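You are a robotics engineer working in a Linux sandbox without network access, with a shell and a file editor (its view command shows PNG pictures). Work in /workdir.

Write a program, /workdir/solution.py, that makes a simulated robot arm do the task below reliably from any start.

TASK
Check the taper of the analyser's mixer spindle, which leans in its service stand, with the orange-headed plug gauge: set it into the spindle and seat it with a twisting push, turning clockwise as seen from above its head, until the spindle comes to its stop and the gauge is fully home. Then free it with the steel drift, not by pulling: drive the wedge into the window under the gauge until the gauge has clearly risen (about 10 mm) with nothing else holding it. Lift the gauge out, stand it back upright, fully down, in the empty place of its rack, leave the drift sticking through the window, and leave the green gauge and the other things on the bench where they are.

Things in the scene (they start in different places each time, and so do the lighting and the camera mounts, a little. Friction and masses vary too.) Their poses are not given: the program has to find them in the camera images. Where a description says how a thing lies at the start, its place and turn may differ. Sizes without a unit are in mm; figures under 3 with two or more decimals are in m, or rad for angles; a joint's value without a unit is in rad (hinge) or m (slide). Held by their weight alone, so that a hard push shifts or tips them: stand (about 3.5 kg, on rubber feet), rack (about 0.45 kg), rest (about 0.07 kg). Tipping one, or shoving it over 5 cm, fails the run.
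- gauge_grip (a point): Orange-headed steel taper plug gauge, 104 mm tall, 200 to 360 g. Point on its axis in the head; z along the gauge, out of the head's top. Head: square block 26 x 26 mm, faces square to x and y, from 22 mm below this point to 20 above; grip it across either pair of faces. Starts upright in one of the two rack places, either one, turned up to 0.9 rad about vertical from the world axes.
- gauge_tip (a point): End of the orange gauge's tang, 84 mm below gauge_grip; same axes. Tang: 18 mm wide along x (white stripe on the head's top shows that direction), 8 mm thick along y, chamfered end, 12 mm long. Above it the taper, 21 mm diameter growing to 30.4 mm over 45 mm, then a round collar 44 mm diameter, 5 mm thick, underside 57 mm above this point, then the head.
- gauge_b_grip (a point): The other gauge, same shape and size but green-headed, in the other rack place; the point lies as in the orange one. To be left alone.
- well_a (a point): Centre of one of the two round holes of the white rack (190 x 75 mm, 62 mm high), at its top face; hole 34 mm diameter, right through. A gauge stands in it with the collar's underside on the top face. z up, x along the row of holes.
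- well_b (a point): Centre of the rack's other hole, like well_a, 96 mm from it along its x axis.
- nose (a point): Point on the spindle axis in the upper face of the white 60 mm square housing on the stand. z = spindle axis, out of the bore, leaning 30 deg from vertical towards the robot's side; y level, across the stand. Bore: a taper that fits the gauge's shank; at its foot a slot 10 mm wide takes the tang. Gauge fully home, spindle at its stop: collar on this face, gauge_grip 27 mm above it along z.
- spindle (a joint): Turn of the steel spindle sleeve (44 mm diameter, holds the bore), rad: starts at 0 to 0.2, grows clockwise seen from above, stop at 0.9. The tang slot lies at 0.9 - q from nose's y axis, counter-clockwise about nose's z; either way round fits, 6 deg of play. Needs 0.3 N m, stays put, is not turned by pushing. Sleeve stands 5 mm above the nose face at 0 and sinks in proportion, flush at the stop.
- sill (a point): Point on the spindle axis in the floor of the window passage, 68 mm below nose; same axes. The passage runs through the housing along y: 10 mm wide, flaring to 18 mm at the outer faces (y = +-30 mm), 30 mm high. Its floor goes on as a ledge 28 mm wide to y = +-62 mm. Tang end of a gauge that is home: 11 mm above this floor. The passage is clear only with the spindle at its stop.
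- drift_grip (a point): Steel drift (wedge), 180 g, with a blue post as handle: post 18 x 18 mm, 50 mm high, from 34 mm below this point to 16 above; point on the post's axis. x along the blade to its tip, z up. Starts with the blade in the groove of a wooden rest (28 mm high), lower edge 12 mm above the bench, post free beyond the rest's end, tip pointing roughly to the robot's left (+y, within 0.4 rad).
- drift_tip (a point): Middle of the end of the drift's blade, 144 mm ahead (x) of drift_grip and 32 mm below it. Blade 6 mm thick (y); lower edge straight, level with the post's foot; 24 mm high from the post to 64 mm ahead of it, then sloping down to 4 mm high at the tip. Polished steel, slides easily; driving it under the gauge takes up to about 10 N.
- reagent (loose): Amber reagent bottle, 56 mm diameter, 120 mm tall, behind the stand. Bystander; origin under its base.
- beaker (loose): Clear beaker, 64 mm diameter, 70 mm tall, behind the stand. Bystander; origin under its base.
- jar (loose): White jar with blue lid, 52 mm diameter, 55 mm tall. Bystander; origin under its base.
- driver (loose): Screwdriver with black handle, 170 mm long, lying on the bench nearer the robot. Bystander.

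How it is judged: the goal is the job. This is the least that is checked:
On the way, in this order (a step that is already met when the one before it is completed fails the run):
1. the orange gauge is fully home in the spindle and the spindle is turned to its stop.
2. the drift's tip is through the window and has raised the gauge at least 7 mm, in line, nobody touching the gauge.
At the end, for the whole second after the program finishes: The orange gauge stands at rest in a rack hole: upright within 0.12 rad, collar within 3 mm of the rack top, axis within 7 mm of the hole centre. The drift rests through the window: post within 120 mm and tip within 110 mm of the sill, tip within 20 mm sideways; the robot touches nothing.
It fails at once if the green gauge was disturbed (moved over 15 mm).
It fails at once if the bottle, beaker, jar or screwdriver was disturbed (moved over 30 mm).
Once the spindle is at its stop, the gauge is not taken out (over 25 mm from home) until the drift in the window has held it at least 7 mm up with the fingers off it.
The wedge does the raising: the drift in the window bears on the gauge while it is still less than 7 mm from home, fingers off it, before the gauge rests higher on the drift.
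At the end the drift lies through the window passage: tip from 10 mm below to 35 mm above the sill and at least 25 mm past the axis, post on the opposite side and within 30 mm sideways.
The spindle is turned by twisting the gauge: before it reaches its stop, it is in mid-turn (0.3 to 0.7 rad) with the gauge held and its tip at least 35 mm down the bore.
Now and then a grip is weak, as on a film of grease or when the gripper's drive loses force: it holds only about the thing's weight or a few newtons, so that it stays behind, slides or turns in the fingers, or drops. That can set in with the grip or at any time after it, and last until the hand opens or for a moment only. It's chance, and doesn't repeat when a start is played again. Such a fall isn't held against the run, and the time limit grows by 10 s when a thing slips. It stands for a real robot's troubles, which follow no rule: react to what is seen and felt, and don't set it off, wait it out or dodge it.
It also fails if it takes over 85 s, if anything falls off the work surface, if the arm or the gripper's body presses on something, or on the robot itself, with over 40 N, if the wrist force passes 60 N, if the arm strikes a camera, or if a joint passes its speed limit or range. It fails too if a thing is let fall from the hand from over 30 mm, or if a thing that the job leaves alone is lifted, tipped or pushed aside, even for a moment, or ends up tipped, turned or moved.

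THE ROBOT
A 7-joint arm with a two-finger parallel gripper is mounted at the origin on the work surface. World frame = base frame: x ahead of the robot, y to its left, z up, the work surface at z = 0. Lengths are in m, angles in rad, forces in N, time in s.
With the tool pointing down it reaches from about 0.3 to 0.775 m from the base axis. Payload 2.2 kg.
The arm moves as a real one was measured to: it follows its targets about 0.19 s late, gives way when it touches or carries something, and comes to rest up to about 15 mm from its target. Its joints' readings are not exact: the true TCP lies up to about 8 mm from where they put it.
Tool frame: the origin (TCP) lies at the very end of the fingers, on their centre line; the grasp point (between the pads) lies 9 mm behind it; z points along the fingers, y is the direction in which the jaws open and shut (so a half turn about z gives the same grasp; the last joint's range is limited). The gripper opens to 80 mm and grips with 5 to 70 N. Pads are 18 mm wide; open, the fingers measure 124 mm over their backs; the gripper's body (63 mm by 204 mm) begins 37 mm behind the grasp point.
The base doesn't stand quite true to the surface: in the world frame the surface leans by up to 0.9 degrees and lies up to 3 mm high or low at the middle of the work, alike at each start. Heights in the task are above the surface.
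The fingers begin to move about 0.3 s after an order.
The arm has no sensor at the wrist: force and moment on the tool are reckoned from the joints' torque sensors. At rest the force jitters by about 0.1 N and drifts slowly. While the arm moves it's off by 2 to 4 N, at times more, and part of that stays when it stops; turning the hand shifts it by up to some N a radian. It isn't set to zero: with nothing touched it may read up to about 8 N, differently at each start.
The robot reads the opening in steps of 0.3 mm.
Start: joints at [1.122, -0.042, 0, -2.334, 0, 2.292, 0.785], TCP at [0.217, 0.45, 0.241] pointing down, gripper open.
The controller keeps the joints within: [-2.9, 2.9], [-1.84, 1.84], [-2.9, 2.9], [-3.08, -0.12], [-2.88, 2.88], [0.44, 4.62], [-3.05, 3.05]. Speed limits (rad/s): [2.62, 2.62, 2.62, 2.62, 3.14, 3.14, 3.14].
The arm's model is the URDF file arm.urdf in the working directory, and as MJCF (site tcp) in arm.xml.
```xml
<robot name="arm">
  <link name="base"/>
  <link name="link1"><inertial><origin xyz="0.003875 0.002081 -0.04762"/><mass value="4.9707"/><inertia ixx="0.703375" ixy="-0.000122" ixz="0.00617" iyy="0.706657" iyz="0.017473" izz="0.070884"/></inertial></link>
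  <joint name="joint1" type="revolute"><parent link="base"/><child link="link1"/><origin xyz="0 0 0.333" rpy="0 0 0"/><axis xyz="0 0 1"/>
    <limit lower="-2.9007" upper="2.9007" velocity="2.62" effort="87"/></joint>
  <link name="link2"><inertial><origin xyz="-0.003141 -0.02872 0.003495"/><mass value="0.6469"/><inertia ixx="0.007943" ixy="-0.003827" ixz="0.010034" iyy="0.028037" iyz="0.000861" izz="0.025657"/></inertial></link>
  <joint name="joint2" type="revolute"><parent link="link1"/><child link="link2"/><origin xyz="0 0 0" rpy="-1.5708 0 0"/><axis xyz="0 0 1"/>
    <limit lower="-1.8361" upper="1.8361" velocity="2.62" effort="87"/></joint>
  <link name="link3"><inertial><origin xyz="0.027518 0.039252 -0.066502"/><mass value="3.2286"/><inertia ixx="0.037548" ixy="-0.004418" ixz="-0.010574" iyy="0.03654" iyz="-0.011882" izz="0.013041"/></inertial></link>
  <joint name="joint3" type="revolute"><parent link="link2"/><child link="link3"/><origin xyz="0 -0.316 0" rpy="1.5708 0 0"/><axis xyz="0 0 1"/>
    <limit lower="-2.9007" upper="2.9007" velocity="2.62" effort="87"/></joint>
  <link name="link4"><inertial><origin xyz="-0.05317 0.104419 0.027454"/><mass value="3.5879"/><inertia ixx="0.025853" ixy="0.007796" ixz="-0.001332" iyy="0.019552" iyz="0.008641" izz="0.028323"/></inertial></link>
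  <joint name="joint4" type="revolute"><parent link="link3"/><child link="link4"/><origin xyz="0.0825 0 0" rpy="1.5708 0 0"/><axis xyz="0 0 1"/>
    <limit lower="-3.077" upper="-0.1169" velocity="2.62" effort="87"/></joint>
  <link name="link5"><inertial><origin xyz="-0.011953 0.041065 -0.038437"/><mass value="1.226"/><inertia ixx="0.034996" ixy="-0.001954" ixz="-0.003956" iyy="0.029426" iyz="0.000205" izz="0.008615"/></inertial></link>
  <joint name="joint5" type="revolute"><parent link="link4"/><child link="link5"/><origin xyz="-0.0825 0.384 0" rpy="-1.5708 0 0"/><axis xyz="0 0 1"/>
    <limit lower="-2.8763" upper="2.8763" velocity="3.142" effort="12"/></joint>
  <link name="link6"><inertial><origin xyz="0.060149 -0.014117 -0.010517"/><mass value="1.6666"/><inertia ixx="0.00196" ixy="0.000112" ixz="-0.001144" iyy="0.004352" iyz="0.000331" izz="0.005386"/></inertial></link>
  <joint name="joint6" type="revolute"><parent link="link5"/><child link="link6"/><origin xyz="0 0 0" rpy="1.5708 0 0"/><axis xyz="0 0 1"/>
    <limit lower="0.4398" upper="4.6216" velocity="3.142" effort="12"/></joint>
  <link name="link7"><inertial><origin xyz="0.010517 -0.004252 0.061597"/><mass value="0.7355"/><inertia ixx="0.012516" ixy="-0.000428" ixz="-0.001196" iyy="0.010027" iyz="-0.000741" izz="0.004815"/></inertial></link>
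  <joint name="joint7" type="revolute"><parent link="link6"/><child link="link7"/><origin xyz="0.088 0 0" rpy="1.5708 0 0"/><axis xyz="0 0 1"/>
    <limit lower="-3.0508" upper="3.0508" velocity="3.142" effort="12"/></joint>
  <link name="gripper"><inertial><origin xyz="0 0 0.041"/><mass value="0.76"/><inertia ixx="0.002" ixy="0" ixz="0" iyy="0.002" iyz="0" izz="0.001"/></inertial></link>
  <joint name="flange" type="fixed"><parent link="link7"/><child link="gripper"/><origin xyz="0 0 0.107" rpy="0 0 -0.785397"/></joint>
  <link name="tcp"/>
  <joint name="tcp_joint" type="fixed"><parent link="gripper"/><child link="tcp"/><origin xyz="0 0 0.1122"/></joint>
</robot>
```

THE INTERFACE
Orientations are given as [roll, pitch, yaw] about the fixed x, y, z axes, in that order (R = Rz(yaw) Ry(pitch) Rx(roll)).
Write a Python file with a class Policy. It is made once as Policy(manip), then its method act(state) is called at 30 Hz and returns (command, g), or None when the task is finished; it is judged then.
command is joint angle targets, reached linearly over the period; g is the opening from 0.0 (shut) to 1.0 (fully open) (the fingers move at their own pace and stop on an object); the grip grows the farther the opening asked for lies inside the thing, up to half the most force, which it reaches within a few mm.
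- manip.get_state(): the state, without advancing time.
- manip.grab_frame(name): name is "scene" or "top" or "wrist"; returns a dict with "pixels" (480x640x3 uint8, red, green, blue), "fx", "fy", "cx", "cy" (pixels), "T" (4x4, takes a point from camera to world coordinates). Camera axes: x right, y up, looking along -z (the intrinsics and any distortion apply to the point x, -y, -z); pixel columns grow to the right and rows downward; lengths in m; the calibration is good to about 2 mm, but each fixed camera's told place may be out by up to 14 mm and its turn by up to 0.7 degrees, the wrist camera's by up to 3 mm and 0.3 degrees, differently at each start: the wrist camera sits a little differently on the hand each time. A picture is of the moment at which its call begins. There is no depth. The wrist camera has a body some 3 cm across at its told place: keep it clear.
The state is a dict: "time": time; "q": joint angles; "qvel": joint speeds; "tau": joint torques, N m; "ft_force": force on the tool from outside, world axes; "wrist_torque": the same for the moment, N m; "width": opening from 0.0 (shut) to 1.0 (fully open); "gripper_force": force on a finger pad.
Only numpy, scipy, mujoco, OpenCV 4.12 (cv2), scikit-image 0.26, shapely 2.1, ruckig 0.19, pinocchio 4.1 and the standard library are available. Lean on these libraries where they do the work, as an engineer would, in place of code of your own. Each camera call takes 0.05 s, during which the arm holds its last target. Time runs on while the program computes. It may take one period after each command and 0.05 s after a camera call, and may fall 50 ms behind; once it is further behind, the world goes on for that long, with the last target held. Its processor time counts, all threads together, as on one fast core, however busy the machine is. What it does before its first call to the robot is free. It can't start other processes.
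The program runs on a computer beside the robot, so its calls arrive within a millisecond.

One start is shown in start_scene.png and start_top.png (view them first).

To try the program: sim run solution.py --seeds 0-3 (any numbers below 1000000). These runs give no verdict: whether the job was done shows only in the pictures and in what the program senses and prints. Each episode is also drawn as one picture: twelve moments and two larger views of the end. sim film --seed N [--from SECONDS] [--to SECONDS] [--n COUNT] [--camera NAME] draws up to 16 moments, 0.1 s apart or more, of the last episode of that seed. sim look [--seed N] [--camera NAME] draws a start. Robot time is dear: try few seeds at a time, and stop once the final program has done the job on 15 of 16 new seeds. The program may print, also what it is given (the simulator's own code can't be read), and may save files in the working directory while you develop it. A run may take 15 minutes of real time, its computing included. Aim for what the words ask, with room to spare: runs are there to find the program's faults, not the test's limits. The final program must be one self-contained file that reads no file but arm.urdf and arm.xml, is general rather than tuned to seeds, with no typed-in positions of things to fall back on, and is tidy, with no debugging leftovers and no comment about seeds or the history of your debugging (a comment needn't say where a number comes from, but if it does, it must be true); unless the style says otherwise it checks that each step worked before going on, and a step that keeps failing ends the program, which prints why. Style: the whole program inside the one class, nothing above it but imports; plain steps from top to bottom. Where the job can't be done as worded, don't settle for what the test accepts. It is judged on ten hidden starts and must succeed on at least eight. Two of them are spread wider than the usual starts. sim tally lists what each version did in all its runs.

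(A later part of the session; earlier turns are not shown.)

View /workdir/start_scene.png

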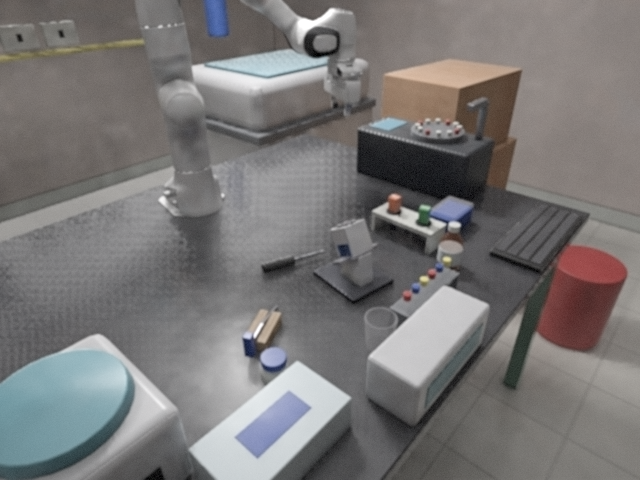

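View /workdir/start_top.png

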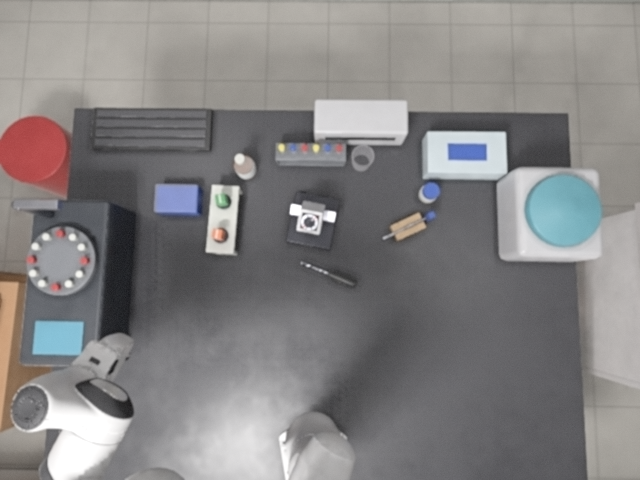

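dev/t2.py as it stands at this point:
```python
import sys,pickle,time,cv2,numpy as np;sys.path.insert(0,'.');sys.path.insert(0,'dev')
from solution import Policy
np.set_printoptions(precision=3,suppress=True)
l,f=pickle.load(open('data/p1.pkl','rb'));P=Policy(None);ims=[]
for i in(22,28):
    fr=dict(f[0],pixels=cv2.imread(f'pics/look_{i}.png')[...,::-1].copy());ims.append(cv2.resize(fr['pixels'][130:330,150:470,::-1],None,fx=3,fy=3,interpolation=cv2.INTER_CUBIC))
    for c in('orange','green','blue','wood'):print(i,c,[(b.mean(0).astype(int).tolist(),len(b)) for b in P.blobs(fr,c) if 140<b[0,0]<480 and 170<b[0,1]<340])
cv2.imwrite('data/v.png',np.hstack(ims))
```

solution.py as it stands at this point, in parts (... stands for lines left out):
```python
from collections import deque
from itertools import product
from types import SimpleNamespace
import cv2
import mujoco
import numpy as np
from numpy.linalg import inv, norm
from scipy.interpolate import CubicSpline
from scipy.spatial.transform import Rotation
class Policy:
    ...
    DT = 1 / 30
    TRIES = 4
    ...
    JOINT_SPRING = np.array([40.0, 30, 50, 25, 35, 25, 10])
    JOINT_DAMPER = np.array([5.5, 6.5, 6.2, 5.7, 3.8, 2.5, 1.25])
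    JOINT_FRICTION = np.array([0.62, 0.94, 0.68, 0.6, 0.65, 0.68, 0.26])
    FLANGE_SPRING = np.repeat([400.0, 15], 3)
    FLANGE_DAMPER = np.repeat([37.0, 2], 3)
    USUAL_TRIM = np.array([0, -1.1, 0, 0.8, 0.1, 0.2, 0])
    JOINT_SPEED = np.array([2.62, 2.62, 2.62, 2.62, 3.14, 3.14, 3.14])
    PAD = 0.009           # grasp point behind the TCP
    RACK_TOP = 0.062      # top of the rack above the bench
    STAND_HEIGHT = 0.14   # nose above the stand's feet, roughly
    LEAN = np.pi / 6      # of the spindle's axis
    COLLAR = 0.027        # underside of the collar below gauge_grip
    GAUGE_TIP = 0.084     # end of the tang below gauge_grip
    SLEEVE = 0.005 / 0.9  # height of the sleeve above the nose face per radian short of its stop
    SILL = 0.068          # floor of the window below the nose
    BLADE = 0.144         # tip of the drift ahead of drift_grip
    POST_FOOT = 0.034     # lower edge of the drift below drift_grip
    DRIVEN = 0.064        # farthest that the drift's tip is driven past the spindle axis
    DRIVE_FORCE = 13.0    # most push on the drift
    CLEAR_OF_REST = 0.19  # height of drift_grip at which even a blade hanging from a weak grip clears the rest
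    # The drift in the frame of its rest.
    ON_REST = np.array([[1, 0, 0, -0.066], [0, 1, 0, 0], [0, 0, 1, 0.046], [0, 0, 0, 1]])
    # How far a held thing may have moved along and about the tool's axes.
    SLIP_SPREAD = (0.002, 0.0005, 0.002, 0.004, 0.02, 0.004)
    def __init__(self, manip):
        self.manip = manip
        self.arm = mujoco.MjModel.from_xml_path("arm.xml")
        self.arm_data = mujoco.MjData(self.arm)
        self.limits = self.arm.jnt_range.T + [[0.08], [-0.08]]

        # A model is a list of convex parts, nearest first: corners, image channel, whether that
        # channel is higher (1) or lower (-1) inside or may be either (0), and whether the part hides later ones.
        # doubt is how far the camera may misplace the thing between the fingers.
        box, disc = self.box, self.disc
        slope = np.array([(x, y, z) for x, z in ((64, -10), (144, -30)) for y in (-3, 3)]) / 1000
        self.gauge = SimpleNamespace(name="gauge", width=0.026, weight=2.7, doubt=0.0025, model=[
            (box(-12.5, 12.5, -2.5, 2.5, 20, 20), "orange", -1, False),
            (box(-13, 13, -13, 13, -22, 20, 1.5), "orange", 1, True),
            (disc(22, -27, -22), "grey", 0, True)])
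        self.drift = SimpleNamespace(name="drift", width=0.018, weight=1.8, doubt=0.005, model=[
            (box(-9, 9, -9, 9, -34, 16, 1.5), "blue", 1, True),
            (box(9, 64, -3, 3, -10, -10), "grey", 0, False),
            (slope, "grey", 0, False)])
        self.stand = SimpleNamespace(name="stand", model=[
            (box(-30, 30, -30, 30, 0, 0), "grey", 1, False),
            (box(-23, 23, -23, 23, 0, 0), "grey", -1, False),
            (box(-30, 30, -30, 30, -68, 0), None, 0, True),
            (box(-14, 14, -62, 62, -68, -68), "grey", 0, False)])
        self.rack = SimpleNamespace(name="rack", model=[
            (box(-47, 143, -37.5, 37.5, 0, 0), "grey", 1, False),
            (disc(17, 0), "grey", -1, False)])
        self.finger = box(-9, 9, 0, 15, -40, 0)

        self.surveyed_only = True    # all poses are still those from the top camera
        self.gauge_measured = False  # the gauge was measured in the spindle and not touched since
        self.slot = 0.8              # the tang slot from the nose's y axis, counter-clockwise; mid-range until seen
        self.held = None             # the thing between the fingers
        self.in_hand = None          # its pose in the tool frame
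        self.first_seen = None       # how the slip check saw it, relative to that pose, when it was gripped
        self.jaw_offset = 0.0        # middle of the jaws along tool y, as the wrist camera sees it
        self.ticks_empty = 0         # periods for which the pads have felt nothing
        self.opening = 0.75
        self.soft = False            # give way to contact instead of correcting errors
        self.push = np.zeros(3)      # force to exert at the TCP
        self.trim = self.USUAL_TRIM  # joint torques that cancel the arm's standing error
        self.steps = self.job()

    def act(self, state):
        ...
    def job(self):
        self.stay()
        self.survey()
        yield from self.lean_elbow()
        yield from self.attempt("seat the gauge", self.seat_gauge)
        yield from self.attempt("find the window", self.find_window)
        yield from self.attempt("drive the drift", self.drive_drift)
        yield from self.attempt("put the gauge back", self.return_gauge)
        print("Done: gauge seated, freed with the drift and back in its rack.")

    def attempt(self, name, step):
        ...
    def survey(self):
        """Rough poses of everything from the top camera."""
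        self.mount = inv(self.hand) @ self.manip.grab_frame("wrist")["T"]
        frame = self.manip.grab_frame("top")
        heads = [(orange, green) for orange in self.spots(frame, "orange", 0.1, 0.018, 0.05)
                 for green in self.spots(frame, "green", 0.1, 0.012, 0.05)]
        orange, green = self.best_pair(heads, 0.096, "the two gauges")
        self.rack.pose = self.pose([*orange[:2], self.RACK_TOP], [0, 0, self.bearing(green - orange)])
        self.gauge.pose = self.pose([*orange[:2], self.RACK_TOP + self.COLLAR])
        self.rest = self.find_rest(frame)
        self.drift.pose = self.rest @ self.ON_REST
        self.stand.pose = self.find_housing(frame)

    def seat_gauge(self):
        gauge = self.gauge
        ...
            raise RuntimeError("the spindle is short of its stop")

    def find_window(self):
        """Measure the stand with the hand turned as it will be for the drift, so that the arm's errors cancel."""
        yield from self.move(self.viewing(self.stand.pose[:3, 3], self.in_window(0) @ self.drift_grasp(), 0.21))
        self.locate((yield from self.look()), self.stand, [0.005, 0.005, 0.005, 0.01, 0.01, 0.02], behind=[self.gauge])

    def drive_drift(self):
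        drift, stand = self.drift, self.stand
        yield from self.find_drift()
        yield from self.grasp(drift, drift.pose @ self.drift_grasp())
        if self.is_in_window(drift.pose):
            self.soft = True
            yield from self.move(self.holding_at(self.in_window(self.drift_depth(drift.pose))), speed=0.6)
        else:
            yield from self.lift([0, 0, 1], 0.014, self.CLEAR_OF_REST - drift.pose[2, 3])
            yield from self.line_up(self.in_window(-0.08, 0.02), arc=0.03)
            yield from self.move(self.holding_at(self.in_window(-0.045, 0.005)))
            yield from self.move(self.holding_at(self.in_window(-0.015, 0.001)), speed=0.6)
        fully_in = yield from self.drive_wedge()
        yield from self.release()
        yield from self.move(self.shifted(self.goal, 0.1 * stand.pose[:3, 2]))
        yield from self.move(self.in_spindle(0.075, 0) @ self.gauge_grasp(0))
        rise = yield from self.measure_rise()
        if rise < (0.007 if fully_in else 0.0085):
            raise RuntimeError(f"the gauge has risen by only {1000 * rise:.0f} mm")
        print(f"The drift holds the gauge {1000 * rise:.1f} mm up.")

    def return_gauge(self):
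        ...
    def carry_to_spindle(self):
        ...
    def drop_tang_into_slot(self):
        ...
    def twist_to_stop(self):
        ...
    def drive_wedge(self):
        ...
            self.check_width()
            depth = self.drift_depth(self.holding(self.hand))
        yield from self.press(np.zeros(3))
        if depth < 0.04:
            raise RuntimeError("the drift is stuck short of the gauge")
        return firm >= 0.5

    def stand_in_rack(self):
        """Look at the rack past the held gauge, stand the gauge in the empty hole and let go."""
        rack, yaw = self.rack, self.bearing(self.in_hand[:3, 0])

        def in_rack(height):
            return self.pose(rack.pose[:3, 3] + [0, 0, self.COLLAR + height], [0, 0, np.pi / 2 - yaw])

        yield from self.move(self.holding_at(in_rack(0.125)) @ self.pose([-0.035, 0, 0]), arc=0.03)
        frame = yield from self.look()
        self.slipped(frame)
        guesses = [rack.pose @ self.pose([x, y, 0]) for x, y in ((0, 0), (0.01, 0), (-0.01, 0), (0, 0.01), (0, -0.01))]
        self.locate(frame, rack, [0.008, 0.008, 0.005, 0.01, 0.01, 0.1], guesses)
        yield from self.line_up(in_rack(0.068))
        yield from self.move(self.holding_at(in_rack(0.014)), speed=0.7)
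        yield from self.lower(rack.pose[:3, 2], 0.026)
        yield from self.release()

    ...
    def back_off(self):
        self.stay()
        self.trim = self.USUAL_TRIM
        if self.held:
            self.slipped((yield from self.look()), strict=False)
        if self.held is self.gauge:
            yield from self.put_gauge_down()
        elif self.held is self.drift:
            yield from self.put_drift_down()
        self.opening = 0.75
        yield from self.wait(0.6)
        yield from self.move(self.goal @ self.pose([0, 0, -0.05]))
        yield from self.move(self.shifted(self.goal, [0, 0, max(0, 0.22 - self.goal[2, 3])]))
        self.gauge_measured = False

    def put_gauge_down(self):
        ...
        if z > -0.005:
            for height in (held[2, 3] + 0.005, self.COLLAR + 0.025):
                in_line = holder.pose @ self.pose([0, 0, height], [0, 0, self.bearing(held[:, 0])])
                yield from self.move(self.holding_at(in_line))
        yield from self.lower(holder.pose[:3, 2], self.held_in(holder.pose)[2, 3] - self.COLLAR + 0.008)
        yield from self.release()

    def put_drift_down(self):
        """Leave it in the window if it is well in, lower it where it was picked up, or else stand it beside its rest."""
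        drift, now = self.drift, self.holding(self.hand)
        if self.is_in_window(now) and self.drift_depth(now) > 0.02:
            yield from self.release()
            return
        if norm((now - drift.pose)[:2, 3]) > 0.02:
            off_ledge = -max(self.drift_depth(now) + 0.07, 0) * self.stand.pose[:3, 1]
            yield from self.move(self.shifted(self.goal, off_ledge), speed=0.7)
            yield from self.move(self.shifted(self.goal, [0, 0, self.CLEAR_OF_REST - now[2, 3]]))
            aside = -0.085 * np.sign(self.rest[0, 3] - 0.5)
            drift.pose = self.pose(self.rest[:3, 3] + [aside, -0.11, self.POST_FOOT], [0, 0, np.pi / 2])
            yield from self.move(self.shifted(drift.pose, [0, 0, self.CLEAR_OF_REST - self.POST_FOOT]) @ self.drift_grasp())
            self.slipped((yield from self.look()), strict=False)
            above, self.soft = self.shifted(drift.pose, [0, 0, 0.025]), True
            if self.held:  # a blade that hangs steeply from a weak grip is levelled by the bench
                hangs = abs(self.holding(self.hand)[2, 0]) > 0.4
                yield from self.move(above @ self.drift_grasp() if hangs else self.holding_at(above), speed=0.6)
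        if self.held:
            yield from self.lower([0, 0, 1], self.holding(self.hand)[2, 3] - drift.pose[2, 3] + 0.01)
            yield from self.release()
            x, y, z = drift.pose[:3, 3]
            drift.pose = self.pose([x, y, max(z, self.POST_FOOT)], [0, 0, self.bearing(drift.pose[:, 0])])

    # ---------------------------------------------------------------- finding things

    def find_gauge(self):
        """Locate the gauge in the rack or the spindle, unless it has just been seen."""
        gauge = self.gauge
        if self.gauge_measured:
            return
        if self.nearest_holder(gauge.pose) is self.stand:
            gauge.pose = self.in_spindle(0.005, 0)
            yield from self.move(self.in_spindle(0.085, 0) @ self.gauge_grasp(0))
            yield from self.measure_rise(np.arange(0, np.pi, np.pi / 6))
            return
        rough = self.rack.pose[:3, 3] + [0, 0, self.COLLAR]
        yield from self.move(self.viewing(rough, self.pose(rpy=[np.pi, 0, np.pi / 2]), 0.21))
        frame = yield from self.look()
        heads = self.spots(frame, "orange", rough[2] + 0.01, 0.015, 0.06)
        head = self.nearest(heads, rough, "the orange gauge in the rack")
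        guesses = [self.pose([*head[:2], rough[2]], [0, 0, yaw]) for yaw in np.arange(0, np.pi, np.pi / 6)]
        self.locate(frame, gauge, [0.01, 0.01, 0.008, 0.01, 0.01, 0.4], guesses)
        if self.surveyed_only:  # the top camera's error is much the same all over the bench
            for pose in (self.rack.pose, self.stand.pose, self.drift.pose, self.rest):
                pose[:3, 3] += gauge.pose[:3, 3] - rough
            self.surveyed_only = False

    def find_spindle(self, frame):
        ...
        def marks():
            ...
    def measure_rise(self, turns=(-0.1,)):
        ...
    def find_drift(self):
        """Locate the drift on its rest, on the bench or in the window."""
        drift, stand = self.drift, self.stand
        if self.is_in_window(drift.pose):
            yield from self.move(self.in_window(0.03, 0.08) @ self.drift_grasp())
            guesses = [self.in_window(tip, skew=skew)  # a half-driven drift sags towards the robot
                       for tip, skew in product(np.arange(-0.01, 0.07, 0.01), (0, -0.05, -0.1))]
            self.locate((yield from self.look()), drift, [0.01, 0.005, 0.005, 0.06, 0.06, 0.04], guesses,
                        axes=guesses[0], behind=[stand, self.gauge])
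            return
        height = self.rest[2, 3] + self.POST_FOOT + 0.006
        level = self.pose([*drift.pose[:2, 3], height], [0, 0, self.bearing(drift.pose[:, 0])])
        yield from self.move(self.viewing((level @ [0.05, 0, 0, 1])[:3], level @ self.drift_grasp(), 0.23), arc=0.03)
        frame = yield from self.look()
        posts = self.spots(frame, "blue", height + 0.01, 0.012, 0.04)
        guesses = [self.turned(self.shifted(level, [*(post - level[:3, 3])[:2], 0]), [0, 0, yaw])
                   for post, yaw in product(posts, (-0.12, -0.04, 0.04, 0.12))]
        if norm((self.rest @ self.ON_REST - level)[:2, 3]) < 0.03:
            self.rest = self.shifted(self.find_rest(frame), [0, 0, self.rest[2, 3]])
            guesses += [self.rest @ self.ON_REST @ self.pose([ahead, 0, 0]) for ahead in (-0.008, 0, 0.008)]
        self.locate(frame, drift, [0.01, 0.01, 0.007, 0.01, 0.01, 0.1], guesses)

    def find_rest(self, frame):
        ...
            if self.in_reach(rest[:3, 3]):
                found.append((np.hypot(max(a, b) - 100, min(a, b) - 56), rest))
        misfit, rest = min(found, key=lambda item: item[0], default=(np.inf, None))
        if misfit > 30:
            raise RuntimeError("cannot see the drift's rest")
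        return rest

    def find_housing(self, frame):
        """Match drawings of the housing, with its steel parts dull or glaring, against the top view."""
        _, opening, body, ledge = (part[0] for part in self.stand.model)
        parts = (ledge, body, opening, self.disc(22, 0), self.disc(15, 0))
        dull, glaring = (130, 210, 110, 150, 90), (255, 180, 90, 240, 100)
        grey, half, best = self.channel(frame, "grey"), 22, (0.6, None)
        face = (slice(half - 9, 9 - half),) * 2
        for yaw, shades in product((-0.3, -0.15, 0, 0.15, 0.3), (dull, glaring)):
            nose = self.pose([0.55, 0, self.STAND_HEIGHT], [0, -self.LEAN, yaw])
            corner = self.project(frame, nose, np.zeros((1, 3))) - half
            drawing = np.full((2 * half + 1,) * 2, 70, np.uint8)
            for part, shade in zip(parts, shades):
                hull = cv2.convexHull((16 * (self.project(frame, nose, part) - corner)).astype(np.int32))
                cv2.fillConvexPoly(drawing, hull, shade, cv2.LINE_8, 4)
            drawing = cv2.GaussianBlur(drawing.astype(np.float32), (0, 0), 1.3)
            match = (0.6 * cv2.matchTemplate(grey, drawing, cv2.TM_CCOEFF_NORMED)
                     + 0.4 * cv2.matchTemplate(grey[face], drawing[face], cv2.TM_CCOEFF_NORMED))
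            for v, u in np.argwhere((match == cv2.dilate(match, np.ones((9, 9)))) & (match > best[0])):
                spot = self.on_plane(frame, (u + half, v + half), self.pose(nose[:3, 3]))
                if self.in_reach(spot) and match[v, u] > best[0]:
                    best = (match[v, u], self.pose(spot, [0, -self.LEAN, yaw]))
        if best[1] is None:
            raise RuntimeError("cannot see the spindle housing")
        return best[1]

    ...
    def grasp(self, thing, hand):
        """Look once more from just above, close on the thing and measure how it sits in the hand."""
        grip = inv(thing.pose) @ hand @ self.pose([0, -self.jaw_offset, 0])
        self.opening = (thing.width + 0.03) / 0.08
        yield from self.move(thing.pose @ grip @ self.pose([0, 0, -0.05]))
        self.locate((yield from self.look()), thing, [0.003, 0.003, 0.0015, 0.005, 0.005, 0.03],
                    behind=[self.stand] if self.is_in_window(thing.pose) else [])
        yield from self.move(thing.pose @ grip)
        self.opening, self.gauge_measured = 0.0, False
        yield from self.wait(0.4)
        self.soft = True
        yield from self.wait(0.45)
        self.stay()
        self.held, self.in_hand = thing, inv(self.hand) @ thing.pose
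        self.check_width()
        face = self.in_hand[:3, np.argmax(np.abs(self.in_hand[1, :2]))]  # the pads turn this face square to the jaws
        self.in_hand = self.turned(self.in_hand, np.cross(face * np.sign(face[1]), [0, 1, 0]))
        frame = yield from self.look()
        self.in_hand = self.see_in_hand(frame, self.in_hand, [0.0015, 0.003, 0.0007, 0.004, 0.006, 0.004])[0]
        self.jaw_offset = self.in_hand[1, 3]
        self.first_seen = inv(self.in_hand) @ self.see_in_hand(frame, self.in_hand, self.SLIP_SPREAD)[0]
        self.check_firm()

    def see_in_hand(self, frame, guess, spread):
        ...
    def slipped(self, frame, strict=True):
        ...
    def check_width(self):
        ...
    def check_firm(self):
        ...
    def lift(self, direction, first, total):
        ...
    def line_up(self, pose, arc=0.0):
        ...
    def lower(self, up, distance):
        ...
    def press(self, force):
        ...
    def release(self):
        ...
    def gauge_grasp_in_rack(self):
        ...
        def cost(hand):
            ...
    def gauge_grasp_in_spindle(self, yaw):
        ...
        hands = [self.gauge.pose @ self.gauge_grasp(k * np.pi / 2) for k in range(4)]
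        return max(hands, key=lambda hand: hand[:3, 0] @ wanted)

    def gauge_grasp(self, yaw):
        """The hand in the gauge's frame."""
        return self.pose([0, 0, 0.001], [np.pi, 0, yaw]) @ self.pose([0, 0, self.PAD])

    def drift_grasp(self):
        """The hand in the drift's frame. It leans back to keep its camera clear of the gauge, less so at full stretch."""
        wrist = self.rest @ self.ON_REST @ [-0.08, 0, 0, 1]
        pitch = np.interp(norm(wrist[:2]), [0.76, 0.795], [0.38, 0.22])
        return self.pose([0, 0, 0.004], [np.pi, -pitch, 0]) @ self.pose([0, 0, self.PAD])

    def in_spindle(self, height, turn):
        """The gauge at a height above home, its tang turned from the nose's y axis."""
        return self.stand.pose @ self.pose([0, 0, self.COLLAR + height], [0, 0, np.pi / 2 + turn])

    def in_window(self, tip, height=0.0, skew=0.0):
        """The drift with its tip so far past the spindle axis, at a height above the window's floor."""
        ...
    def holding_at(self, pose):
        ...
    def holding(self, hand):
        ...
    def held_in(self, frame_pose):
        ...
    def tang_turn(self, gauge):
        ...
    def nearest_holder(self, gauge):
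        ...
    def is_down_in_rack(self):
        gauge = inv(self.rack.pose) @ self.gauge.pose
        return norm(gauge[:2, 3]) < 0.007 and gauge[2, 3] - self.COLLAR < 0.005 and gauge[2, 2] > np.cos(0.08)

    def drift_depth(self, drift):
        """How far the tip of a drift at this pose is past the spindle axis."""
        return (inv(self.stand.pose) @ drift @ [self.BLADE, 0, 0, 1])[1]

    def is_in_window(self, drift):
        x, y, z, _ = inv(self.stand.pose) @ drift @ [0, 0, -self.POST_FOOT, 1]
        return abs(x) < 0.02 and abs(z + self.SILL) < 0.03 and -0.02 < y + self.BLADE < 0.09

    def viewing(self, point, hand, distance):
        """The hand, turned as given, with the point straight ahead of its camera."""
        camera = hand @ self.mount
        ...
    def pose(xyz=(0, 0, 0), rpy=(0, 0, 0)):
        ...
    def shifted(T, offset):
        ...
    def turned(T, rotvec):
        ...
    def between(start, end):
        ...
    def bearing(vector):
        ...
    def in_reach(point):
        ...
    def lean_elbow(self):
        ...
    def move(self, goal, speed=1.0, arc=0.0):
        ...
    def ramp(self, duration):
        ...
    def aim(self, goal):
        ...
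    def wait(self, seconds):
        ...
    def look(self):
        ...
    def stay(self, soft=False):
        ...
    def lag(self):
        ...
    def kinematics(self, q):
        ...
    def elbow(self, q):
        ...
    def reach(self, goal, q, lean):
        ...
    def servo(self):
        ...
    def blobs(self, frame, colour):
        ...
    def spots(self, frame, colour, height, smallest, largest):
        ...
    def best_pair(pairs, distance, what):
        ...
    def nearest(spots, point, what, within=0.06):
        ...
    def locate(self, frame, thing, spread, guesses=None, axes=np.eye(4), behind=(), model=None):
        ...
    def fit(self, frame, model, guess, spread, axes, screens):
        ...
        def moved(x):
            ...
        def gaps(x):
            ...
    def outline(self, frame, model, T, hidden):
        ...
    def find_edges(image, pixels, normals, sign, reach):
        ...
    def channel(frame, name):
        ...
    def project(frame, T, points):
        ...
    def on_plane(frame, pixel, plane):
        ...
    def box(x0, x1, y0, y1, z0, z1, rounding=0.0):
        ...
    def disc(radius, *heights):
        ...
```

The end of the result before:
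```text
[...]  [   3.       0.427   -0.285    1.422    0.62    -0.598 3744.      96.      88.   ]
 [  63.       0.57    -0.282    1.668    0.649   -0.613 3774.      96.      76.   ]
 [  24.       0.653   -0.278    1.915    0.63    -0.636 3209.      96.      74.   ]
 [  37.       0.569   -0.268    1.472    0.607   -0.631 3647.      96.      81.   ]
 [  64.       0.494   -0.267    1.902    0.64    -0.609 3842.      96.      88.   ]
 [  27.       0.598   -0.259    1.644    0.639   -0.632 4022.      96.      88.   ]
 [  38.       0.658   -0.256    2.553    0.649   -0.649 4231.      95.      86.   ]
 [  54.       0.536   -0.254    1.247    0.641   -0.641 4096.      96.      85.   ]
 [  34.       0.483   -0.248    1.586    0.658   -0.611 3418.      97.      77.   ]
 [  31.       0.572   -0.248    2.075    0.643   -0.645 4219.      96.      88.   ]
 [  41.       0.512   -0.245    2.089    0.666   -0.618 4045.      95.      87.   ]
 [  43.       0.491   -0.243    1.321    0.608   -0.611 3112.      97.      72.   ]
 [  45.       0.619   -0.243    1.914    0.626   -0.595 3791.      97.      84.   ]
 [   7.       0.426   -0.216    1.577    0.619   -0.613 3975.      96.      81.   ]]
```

```bash
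cd /workdir && cp solution.py dev/v3.py && python3 - <<'EOF'
s=open('solution.py').read()
def rep(a,b,n=1):
    global s
    assert s.count(a)==n,(a,s.count(a))
    s=s.replace(a,b)
rep('DRIVEN = 0.064 ','DRIVEN = 0.068 ')
rep('''        yield from self.attempt("drive the drift"''','''        if self.cramped:
            yield from self.attempt("bring the drift into the open", self.bring_drift_out)
        yield from self.attempt("drive the drift"''')
rep('''        self.stand.pose = self.find_housing(frame)
''','''        self.stand.pose = self.find_housing(frame)
        self.cramped = not self.has_room_behind(frame, self.drift.pose)
        self.parking = self.find_parking(frame)
''')
rep('''    def drive_drift(self):
''','''    def bring_drift_out(self):
        """With no room behind the drift for the hand to lean back, lean forward and move it to the parking place."""
        drift = self.drift
        if self.is_on_rest(drift.pose):
            yield from self.find_drift()
            yield from self.grasp(drift, drift.pose @ self.drift_grasp(-0.15))
            yield from self.lift([0, 0, 1], 0.014, self.CLEAR_OF_REST - drift.pose[2, 3])
            yield from self.park_drift()
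            yield from self.move(self.goal @ self.pose([0, 0, -0.05]))

    def drive_drift(self):
''')
a=s.index('    def put_drift_down'); b=s.index('    # ---------------------------------------------------------------- finding things')
s=s[:a]+'''    def put_drift_down(self):
        """Leave it in the window if it is well in, lower it where it was picked up, or else park it."""
        now = self.holding(self.hand)
        if self.is_in_window(now) and self.drift_depth(now) > 0.02:
            yield from self.release()
        elif norm((now - self.drift.pose)[:2, 3]) < 0.02:
            yield from self.lower_drift()
        else:
            off_ledge = -max(self.drift_depth(now) + 0.07, 0) * self.stand.pose[:3, 1]
            yield from self.move(self.shifted(self.goal, off_ledge), speed=0.7)
            yield from self.move(self.shifted(self.goal, [0, 0, self.CLEAR_OF_REST - now[2, 3]]))
            yield from self.park_drift()

'''+s[b:]
rep('''    def stand_in_rack(self):
''','''    def park_drift(self):
        """Stand the held drift on the bench at the parking place."""
        self.drift.pose = self.parking
        yield from self.move(self.shifted(self.parking, [0, 0, self.CLEAR_OF_REST - self.POST_FOOT]) @ self.grip)
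        self.slipped((yield from self.look()), strict=False)
        self.check_width()
        above, self.soft = self.shifted(self.parking, [0, 0, 0.025]), True
        hangs = abs(self.holding(self.hand)[2, 0]) > 0.4  # then the bench has to level the blade
        yield from self.move(above @ self.grip if hangs else self.holding_at(above), speed=0.6)
        yield from self.lower_drift()

    def lower_drift(self):
        """Let the held drift down to where it is meant to lie and let go."""
        place = self.drift.pose
        yield from self.lower([0, 0, 1], self.holding(self.hand)[2, 3] - place[2, 3] + 0.01)
        yield from self.release()
        self.drift.pose = place

    def stand_in_rack(self):
''')
rep('''        self.slipped((yield from self.look()), strict=False)
        self.check_width()
        above,''','''        self.slipped((yield from self.look()), strict=False)
        if not self.held:
            raise RuntimeError("the drift has left the fingers")
        above,''')
rep('self.drift.pose, self.rest):','self.drift.pose, self.rest, self.parking):')
rep('''        if norm((self.rest @ self.ON_REST - level)[:2, 3]) < 0.03:
''','''        if self.is_on_rest(level):
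''')
rep('''    def is_in_window(self, drift):
''','''    def is_on_rest(self, drift):
        return norm((self.rest @ self.ON_REST - drift)[:2, 3]) < 0.03

    def is_in_window(self, drift):
''')
a=s.index('    def drift_grasp'); b=s.index('    def in_spindle')
s=s[:a]+'''    def drift_grasp(self, lean=0.38):
        """The hand in the drift's frame. For the window it leans back, to keep its camera clear of the gauge."""
        return self.pose([0, 0, 0.004], [np.pi, -lean, 0]) @ self.pose([0, 0, self.PAD])

'''+s[b:]
rep('''        grip = inv(thing.pose) @ hand''','''        self.grip = inv(thing.pose) @ hand''')
rep('thing.pose @ grip','thing.pose @ self.grip',2)
rep('''        self.in_hand = None          # its pose in the tool frame
''','''        self.grip = None             # the hand in its frame, as the grasp was planned
        self.in_hand = None          # its pose in the tool frame, as measured
''')
rep('''    def find_housing(self, frame):
''','''    def has_room_behind(self, frame, drift):
        """Whether a hand leaning back from a drift at this pose is within reach and over bare bench."""
        wrist = drift @ [-0.08, 0, 0, 1]
        return norm(wrist[:2]) < 0.75 and self.is_bare(frame, drift, -0.115, -0.035, 0.11)

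    def find_parking(self, frame):
        """The place nearest to the way into the window where the drift can stand on bare bench."""
        x, y, _ = self.in_window(-0.15)[:3, 3]
        for dx, dy in sorted(product(np.arange(-0.3, 0.05, 0.02), np.arange(-0.2, 0.01, 0.02)), key=norm):
            place = self.pose([x + dx, y + dy, self.POST_FOOT], [0, 0, np.pi / 2])
            if self.has_room_behind(frame, place) and self.is_bare(frame, place, -0.035, 0.175, 0.06):
                return place
        raise RuntimeError("there is no bare bench to put the drift on")

    def is_bare(self, frame, drift, back, front, side):
        """Whether a patch of bench, measured from the post of a drift at this pose, shows no sharp edge."""
        patch = np.stack(np.meshgrid(np.arange(back, front, 0.005), np.arange(-side, side, 0.005), -drift[2, 3]), axis=-1)
        pixels = self.project(frame, drift, patch.reshape(-1, 3)).reshape(*patch.shape[:2], 2)
        grey = cv2.remap(self.channel(frame, "grey"), pixels.astype(np.float32), None, cv2.INTER_LINEAR)
        return np.hypot(*np.gradient(grey)).max() < self.EDGE

    def find_housing(self, frame):
''')
rep('    TRIES = 4\n','    TRIES = 4\n    EDGE = 0.12\n')
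open('solution.py','w').write(s)
EOF
cat > dev/cf2.py <<'EOF'
import pickle,cv2,numpy as np,sys,time;sys.path.insert(0,'.')
from solution import Policy
from numpy.linalg import inv,norm
np.set_printoptions(precision=3,suppress=True,linewidth=170)
l,f=pickle.load(open('data/p1.pkl','rb'))
print('analyser base',Policy.on_plane(f[0],(186/1.5,400/1.5),np.eye(4)),'box',Policy.on_plane(f[0],(620/1.5,283/1.5),np.eye(4)))
class M:
    def grab_frame(s,n): return dict(f[0],pixels=im[...,::-1].copy()) if n=='top' else f[2]
out=[];ims={}
for i in list(range(1,75)):
    im=cv2.imread(f'pics/look_{i}.png')
    if im is None or im.shape[:2]!=(480,640):continue
    P=Policy(M());P.hand=np.eye(4);t=time.time()
    try:P.survey()
    except RuntimeError as e:print(i,e);continue
    t=time.time()-t;fr=M().grab_frame('top');D=P.drift.pose
    lo=[e for e in np.arange(.02,1,.01) if setattr(P,'EDGE',e) or P.is_bare(fr,D,-.115,-.035,.11)]
    out.append([i,*D[:2,3],P.bearing(D[:,0]),P.cramped,lo[0] if lo else 1,*P.parking[:2,3],*P.gauge.pose[:2,3],t])
    for T,c,b in((D,(0,0,255) if P.cramped else (0,255,0),(-.115,-.035,.11)),(P.parking,(0,255,255),(-.115,-.035,.11)),(P.parking,(0,255,255),(-.035,.175,.06))):
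        cv2.polylines(im,[P.project(fr,T,np.array([(b[0],-b[2],-T[2,3]),(b[1],-b[2],-T[2,3]),(b[1],b[2],-T[2,3]),(b[0],b[2],-T[2,3])])).astype(np.int32)],True,c,1)
    ims[i]=cv2.putText(im[120:420,240:560].copy(),str(i),(5,290),0,.6,(0,255,255),2)
out=np.array(out);out=out[np.argsort(out[:,2])];print(out)
k=[int(x) for x in out[:,0]];k=k[:18]+k[-12:]
cv2.imwrite('data/v.png',np.vstack([np.hstack([ims[j] for j in k[i:i+6]]) for i in range(0,30,6)]))
EOF
python3 dev/cf2.py
```

View /workdir/data/v.png

```text
analyser base [0.5   0.532 0.   ] box [ 0.756 -0.327  0.   ]
1 cannot see the two gauges
14 cannot see the two gauges
15 cannot see the two gauges
16 cannot see the two gauges
17 cannot see the two gauges
18 cannot see the two gauges
19 cannot see the two gauges
20 cannot see the two gauges
21 cannot see the two gauges
23 there is no bare bench to put the drift on
[[74.     0.515 -0.472  1.687  1.     0.51   0.359 -0.357  0.488  0.306  0.213]
 [46.     0.577 -0.462  1.654  1.     0.65   0.42  -0.281  0.467  0.328  0.176]
 [36.     0.611 -0.447  1.532  1.     0.36   0.446 -0.287  0.445  0.182  0.21 ]
 [29.     0.417 -0.44   1.144  0.     0.05   0.611 -0.291  0.685  0.234  0.216]
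 [35.     0.454 -0.422  1.525  0.     0.06   0.361 -0.422  0.451  0.281  0.254]
 [51.     0.412 -0.418  1.697  0.     0.07   0.589 -0.312  0.513  0.377  0.19 ]
 [13.     0.433 -0.413  1.265  1.     0.21   0.295 -0.221  0.404  0.372  0.217]
 [11.     0.474 -0.413  1.39   1.     0.43   0.376 -0.408  0.522  0.219  0.193]
 [67.     0.447 -0.41   1.625  0.     0.05   0.585 -0.353  0.536  0.25   0.181]
 [60.     0.581 -0.407  1.687  1.     0.1    0.429 -0.274  0.378  0.202  0.233]
 [22.     0.536 -0.402  1.377  0.     0.07   0.396 -0.233  0.42   0.255  0.128]
 [28.     0.401 -0.394  1.265  0.     0.06   0.578 -0.215  0.376  0.379  0.198]
 [70.     0.599 -0.392  2.167  1.     0.39   0.446 -0.349  0.374  0.365  0.238]
 [30.     0.537 -0.391  1.506  0.     0.11   0.377 -0.231  0.637  0.257  0.241]
 [10.     0.6   -0.386  1.202  0.     0.11   0.474 -0.266  0.567  0.313  0.199]
 [61.     0.462 -0.384  1.585  1.     0.13   0.586 -0.342  0.432  0.332  0.196]
 [53.     0.564 -0.382  1.49   0.     0.08   0.473 -0.382  0.585  0.235  0.22 ]
 [58.     0.601 -0.38   2.025  1.     0.08   0.449 -0.338  0.583  0.196  0.188]
 [62.     0.501 -0.375  1.422  1.     0.16   0.396 -0.374  0.443  0.188  0.194]
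 [ 8.     0.422 -0.372  1.083  0.     0.1    0.583 -0.327  0.37   0.279  0.187]
 [ 5.     0.566 -0.365  2.066  1.     0.39   0.429 -0.348  0.451  0.227  0.205]
 [32.     0.536 -0.365  1.088  0.     0.05   0.399 -0.252  0.574  0.273  0.229]
 [57.     0.432 -0.365  1.159  0.     0.08   0.606 -0.341  0.598  0.285  0.188]
 [33.     0.514 -0.362  1.729  0.     0.08   0.398 -0.356  0.368  0.325  0.238]
 [42.     0.54  -0.359  1.284  0.     0.1    0.446 -0.363  0.402  0.211  0.244]
 [49.     0.523 -0.355  1.011  0.     0.11   0.452 -0.358  0.596  0.195  0.215]
 [68.     0.445 -0.353  1.309  0.     0.11   0.604 -0.261  0.418  0.19   0.183]
 [48.     0.639 -0.352  1.913  1.     0.55   0.472 -0.247  0.478  0.198  0.191]
 [25.     0.562 -0.35   2.197  1.     0.35   0.406 -0.318  0.443  0.111  0.247]
 [65.     0.547 -0.346  1.203  0.     0.03   0.463 -0.35   0.517  0.251  0.201]
 [44.     0.428 -0.342  1.39   0.     0.02   0.581 -0.324  0.614  0.186  0.171]
 [26.     0.559 -0.342  1.413  0.     0.07   0.462 -0.341  0.385  0.21   0.24 ]
 [71.     0.532 -0.34   2.098  0.     0.11   0.377 -0.294  0.489  0.287  0.237]
 [55.     0.609 -0.339  1.391  0.     0.03   0.512 -0.329  0.56   0.229  0.186]
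 [59.     0.557 -0.339  1.588  0.     0.05   0.459 -0.346  0.424  0.362  0.251]
 [72.     0.351 -0.336  1.057  0.     0.06   0.563 -0.208  0.531  0.225  0.21 ]
 [69.     0.521 -0.326  1.15   0.     0.07   0.443 -0.325  0.524  0.261  0.235]
 [40.     0.403 -0.326  1.444  0.     0.02   0.588 -0.32   0.551  0.206  0.223]
 [39.     0.411 -0.325  1.121  0.     0.06   0.547 -0.302  0.456  0.262  0.216]
 [73.     0.616 -0.32   1.734  0.     0.07   0.501 -0.298  0.435  0.258  0.19 ]
 [50.     0.524 -0.318  1.587  0.     0.02   0.41  -0.289  0.41   0.335  0.195]
 [ 6.     0.635 -0.306  1.524  1.     0.51   0.518 -0.271  0.504  0.362  0.19 ]
 [47.     0.473 -0.303  1.728  0.     0.03   0.596 -0.356  0.426  0.167  0.201]
 [56.     0.632 -0.302  1.79   1.     0.1    0.499 -0.261  0.402  0.317  0.221]
 [ 4.     0.557 -0.301  1.722  0.     0.1    0.426 -0.32   0.565  0.226  0.217]
 [ 9.     0.547 -0.295  2.042  0.     0.09   0.408 -0.27   0.59   0.223  0.191]
 [ 2.     0.577 -0.293  2.164  1.     0.47   0.414 -0.271  0.446  0.216  0.222]
 [12.     0.505 -0.292  1.586  0.     0.02   0.409 -0.297  0.384  0.351  0.211]
 [66.     0.55  -0.29   1.711  0.     0.06   0.43  -0.277  0.48   0.195  0.206]
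 [52.     0.541 -0.288  1.321  0.     0.08   0.454 -0.287  0.533  0.154  0.2  ]
 [ 3.     0.427 -0.285  1.422  0.     0.08   0.559 -0.266  0.583  0.209  0.193]
 [63.     0.57  -0.282  1.668  0.     0.04   0.468 -0.279  0.453  0.229  0.204]
 [24.     0.653 -0.278  1.915  1.     0.32   0.514 -0.252  0.383  0.305  0.123]
 [37.     0.569 -0.268  1.472  1.     0.27   0.457 -0.244  0.525  0.182  0.214]
 [64.     0.494 -0.267  1.902  0.     0.03   0.604 -0.253  0.499  0.336  0.171]
 [27.     0.598 -0.259  1.644  1.     0.46   0.502 -0.257  0.526  0.349  0.309]
 [38.     0.658 -0.256  2.553  1.     0.55   0.467 -0.275  0.441  0.219  0.235]
 [54.     0.536 -0.254  1.247  0.     0.03   0.448 -0.286  0.555  0.233  0.2  ]
 [34.     0.483 -0.248  1.586  0.     0.03   0.612 -0.313  0.468  0.271  0.215]
 [31.     0.572 -0.248  2.075  1.     0.31   0.495 -0.428  0.468  0.212  0.23 ]
 [41.     0.512 -0.245  2.089  1.     0.13   0.6   -0.366  0.494  0.393  0.212]
 [43.     0.491 -0.243  1.321  0.     0.03   0.386 -0.258  0.49   0.194  0.244]
 [45.     0.619 -0.243  1.914  1.     0.19   0.463 -0.251  0.472  0.281  0.176]
 [ 7.     0.426 -0.216  1.577  0.     0.02   0.522 -0.22   0.53   0.331  0.187]]
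```

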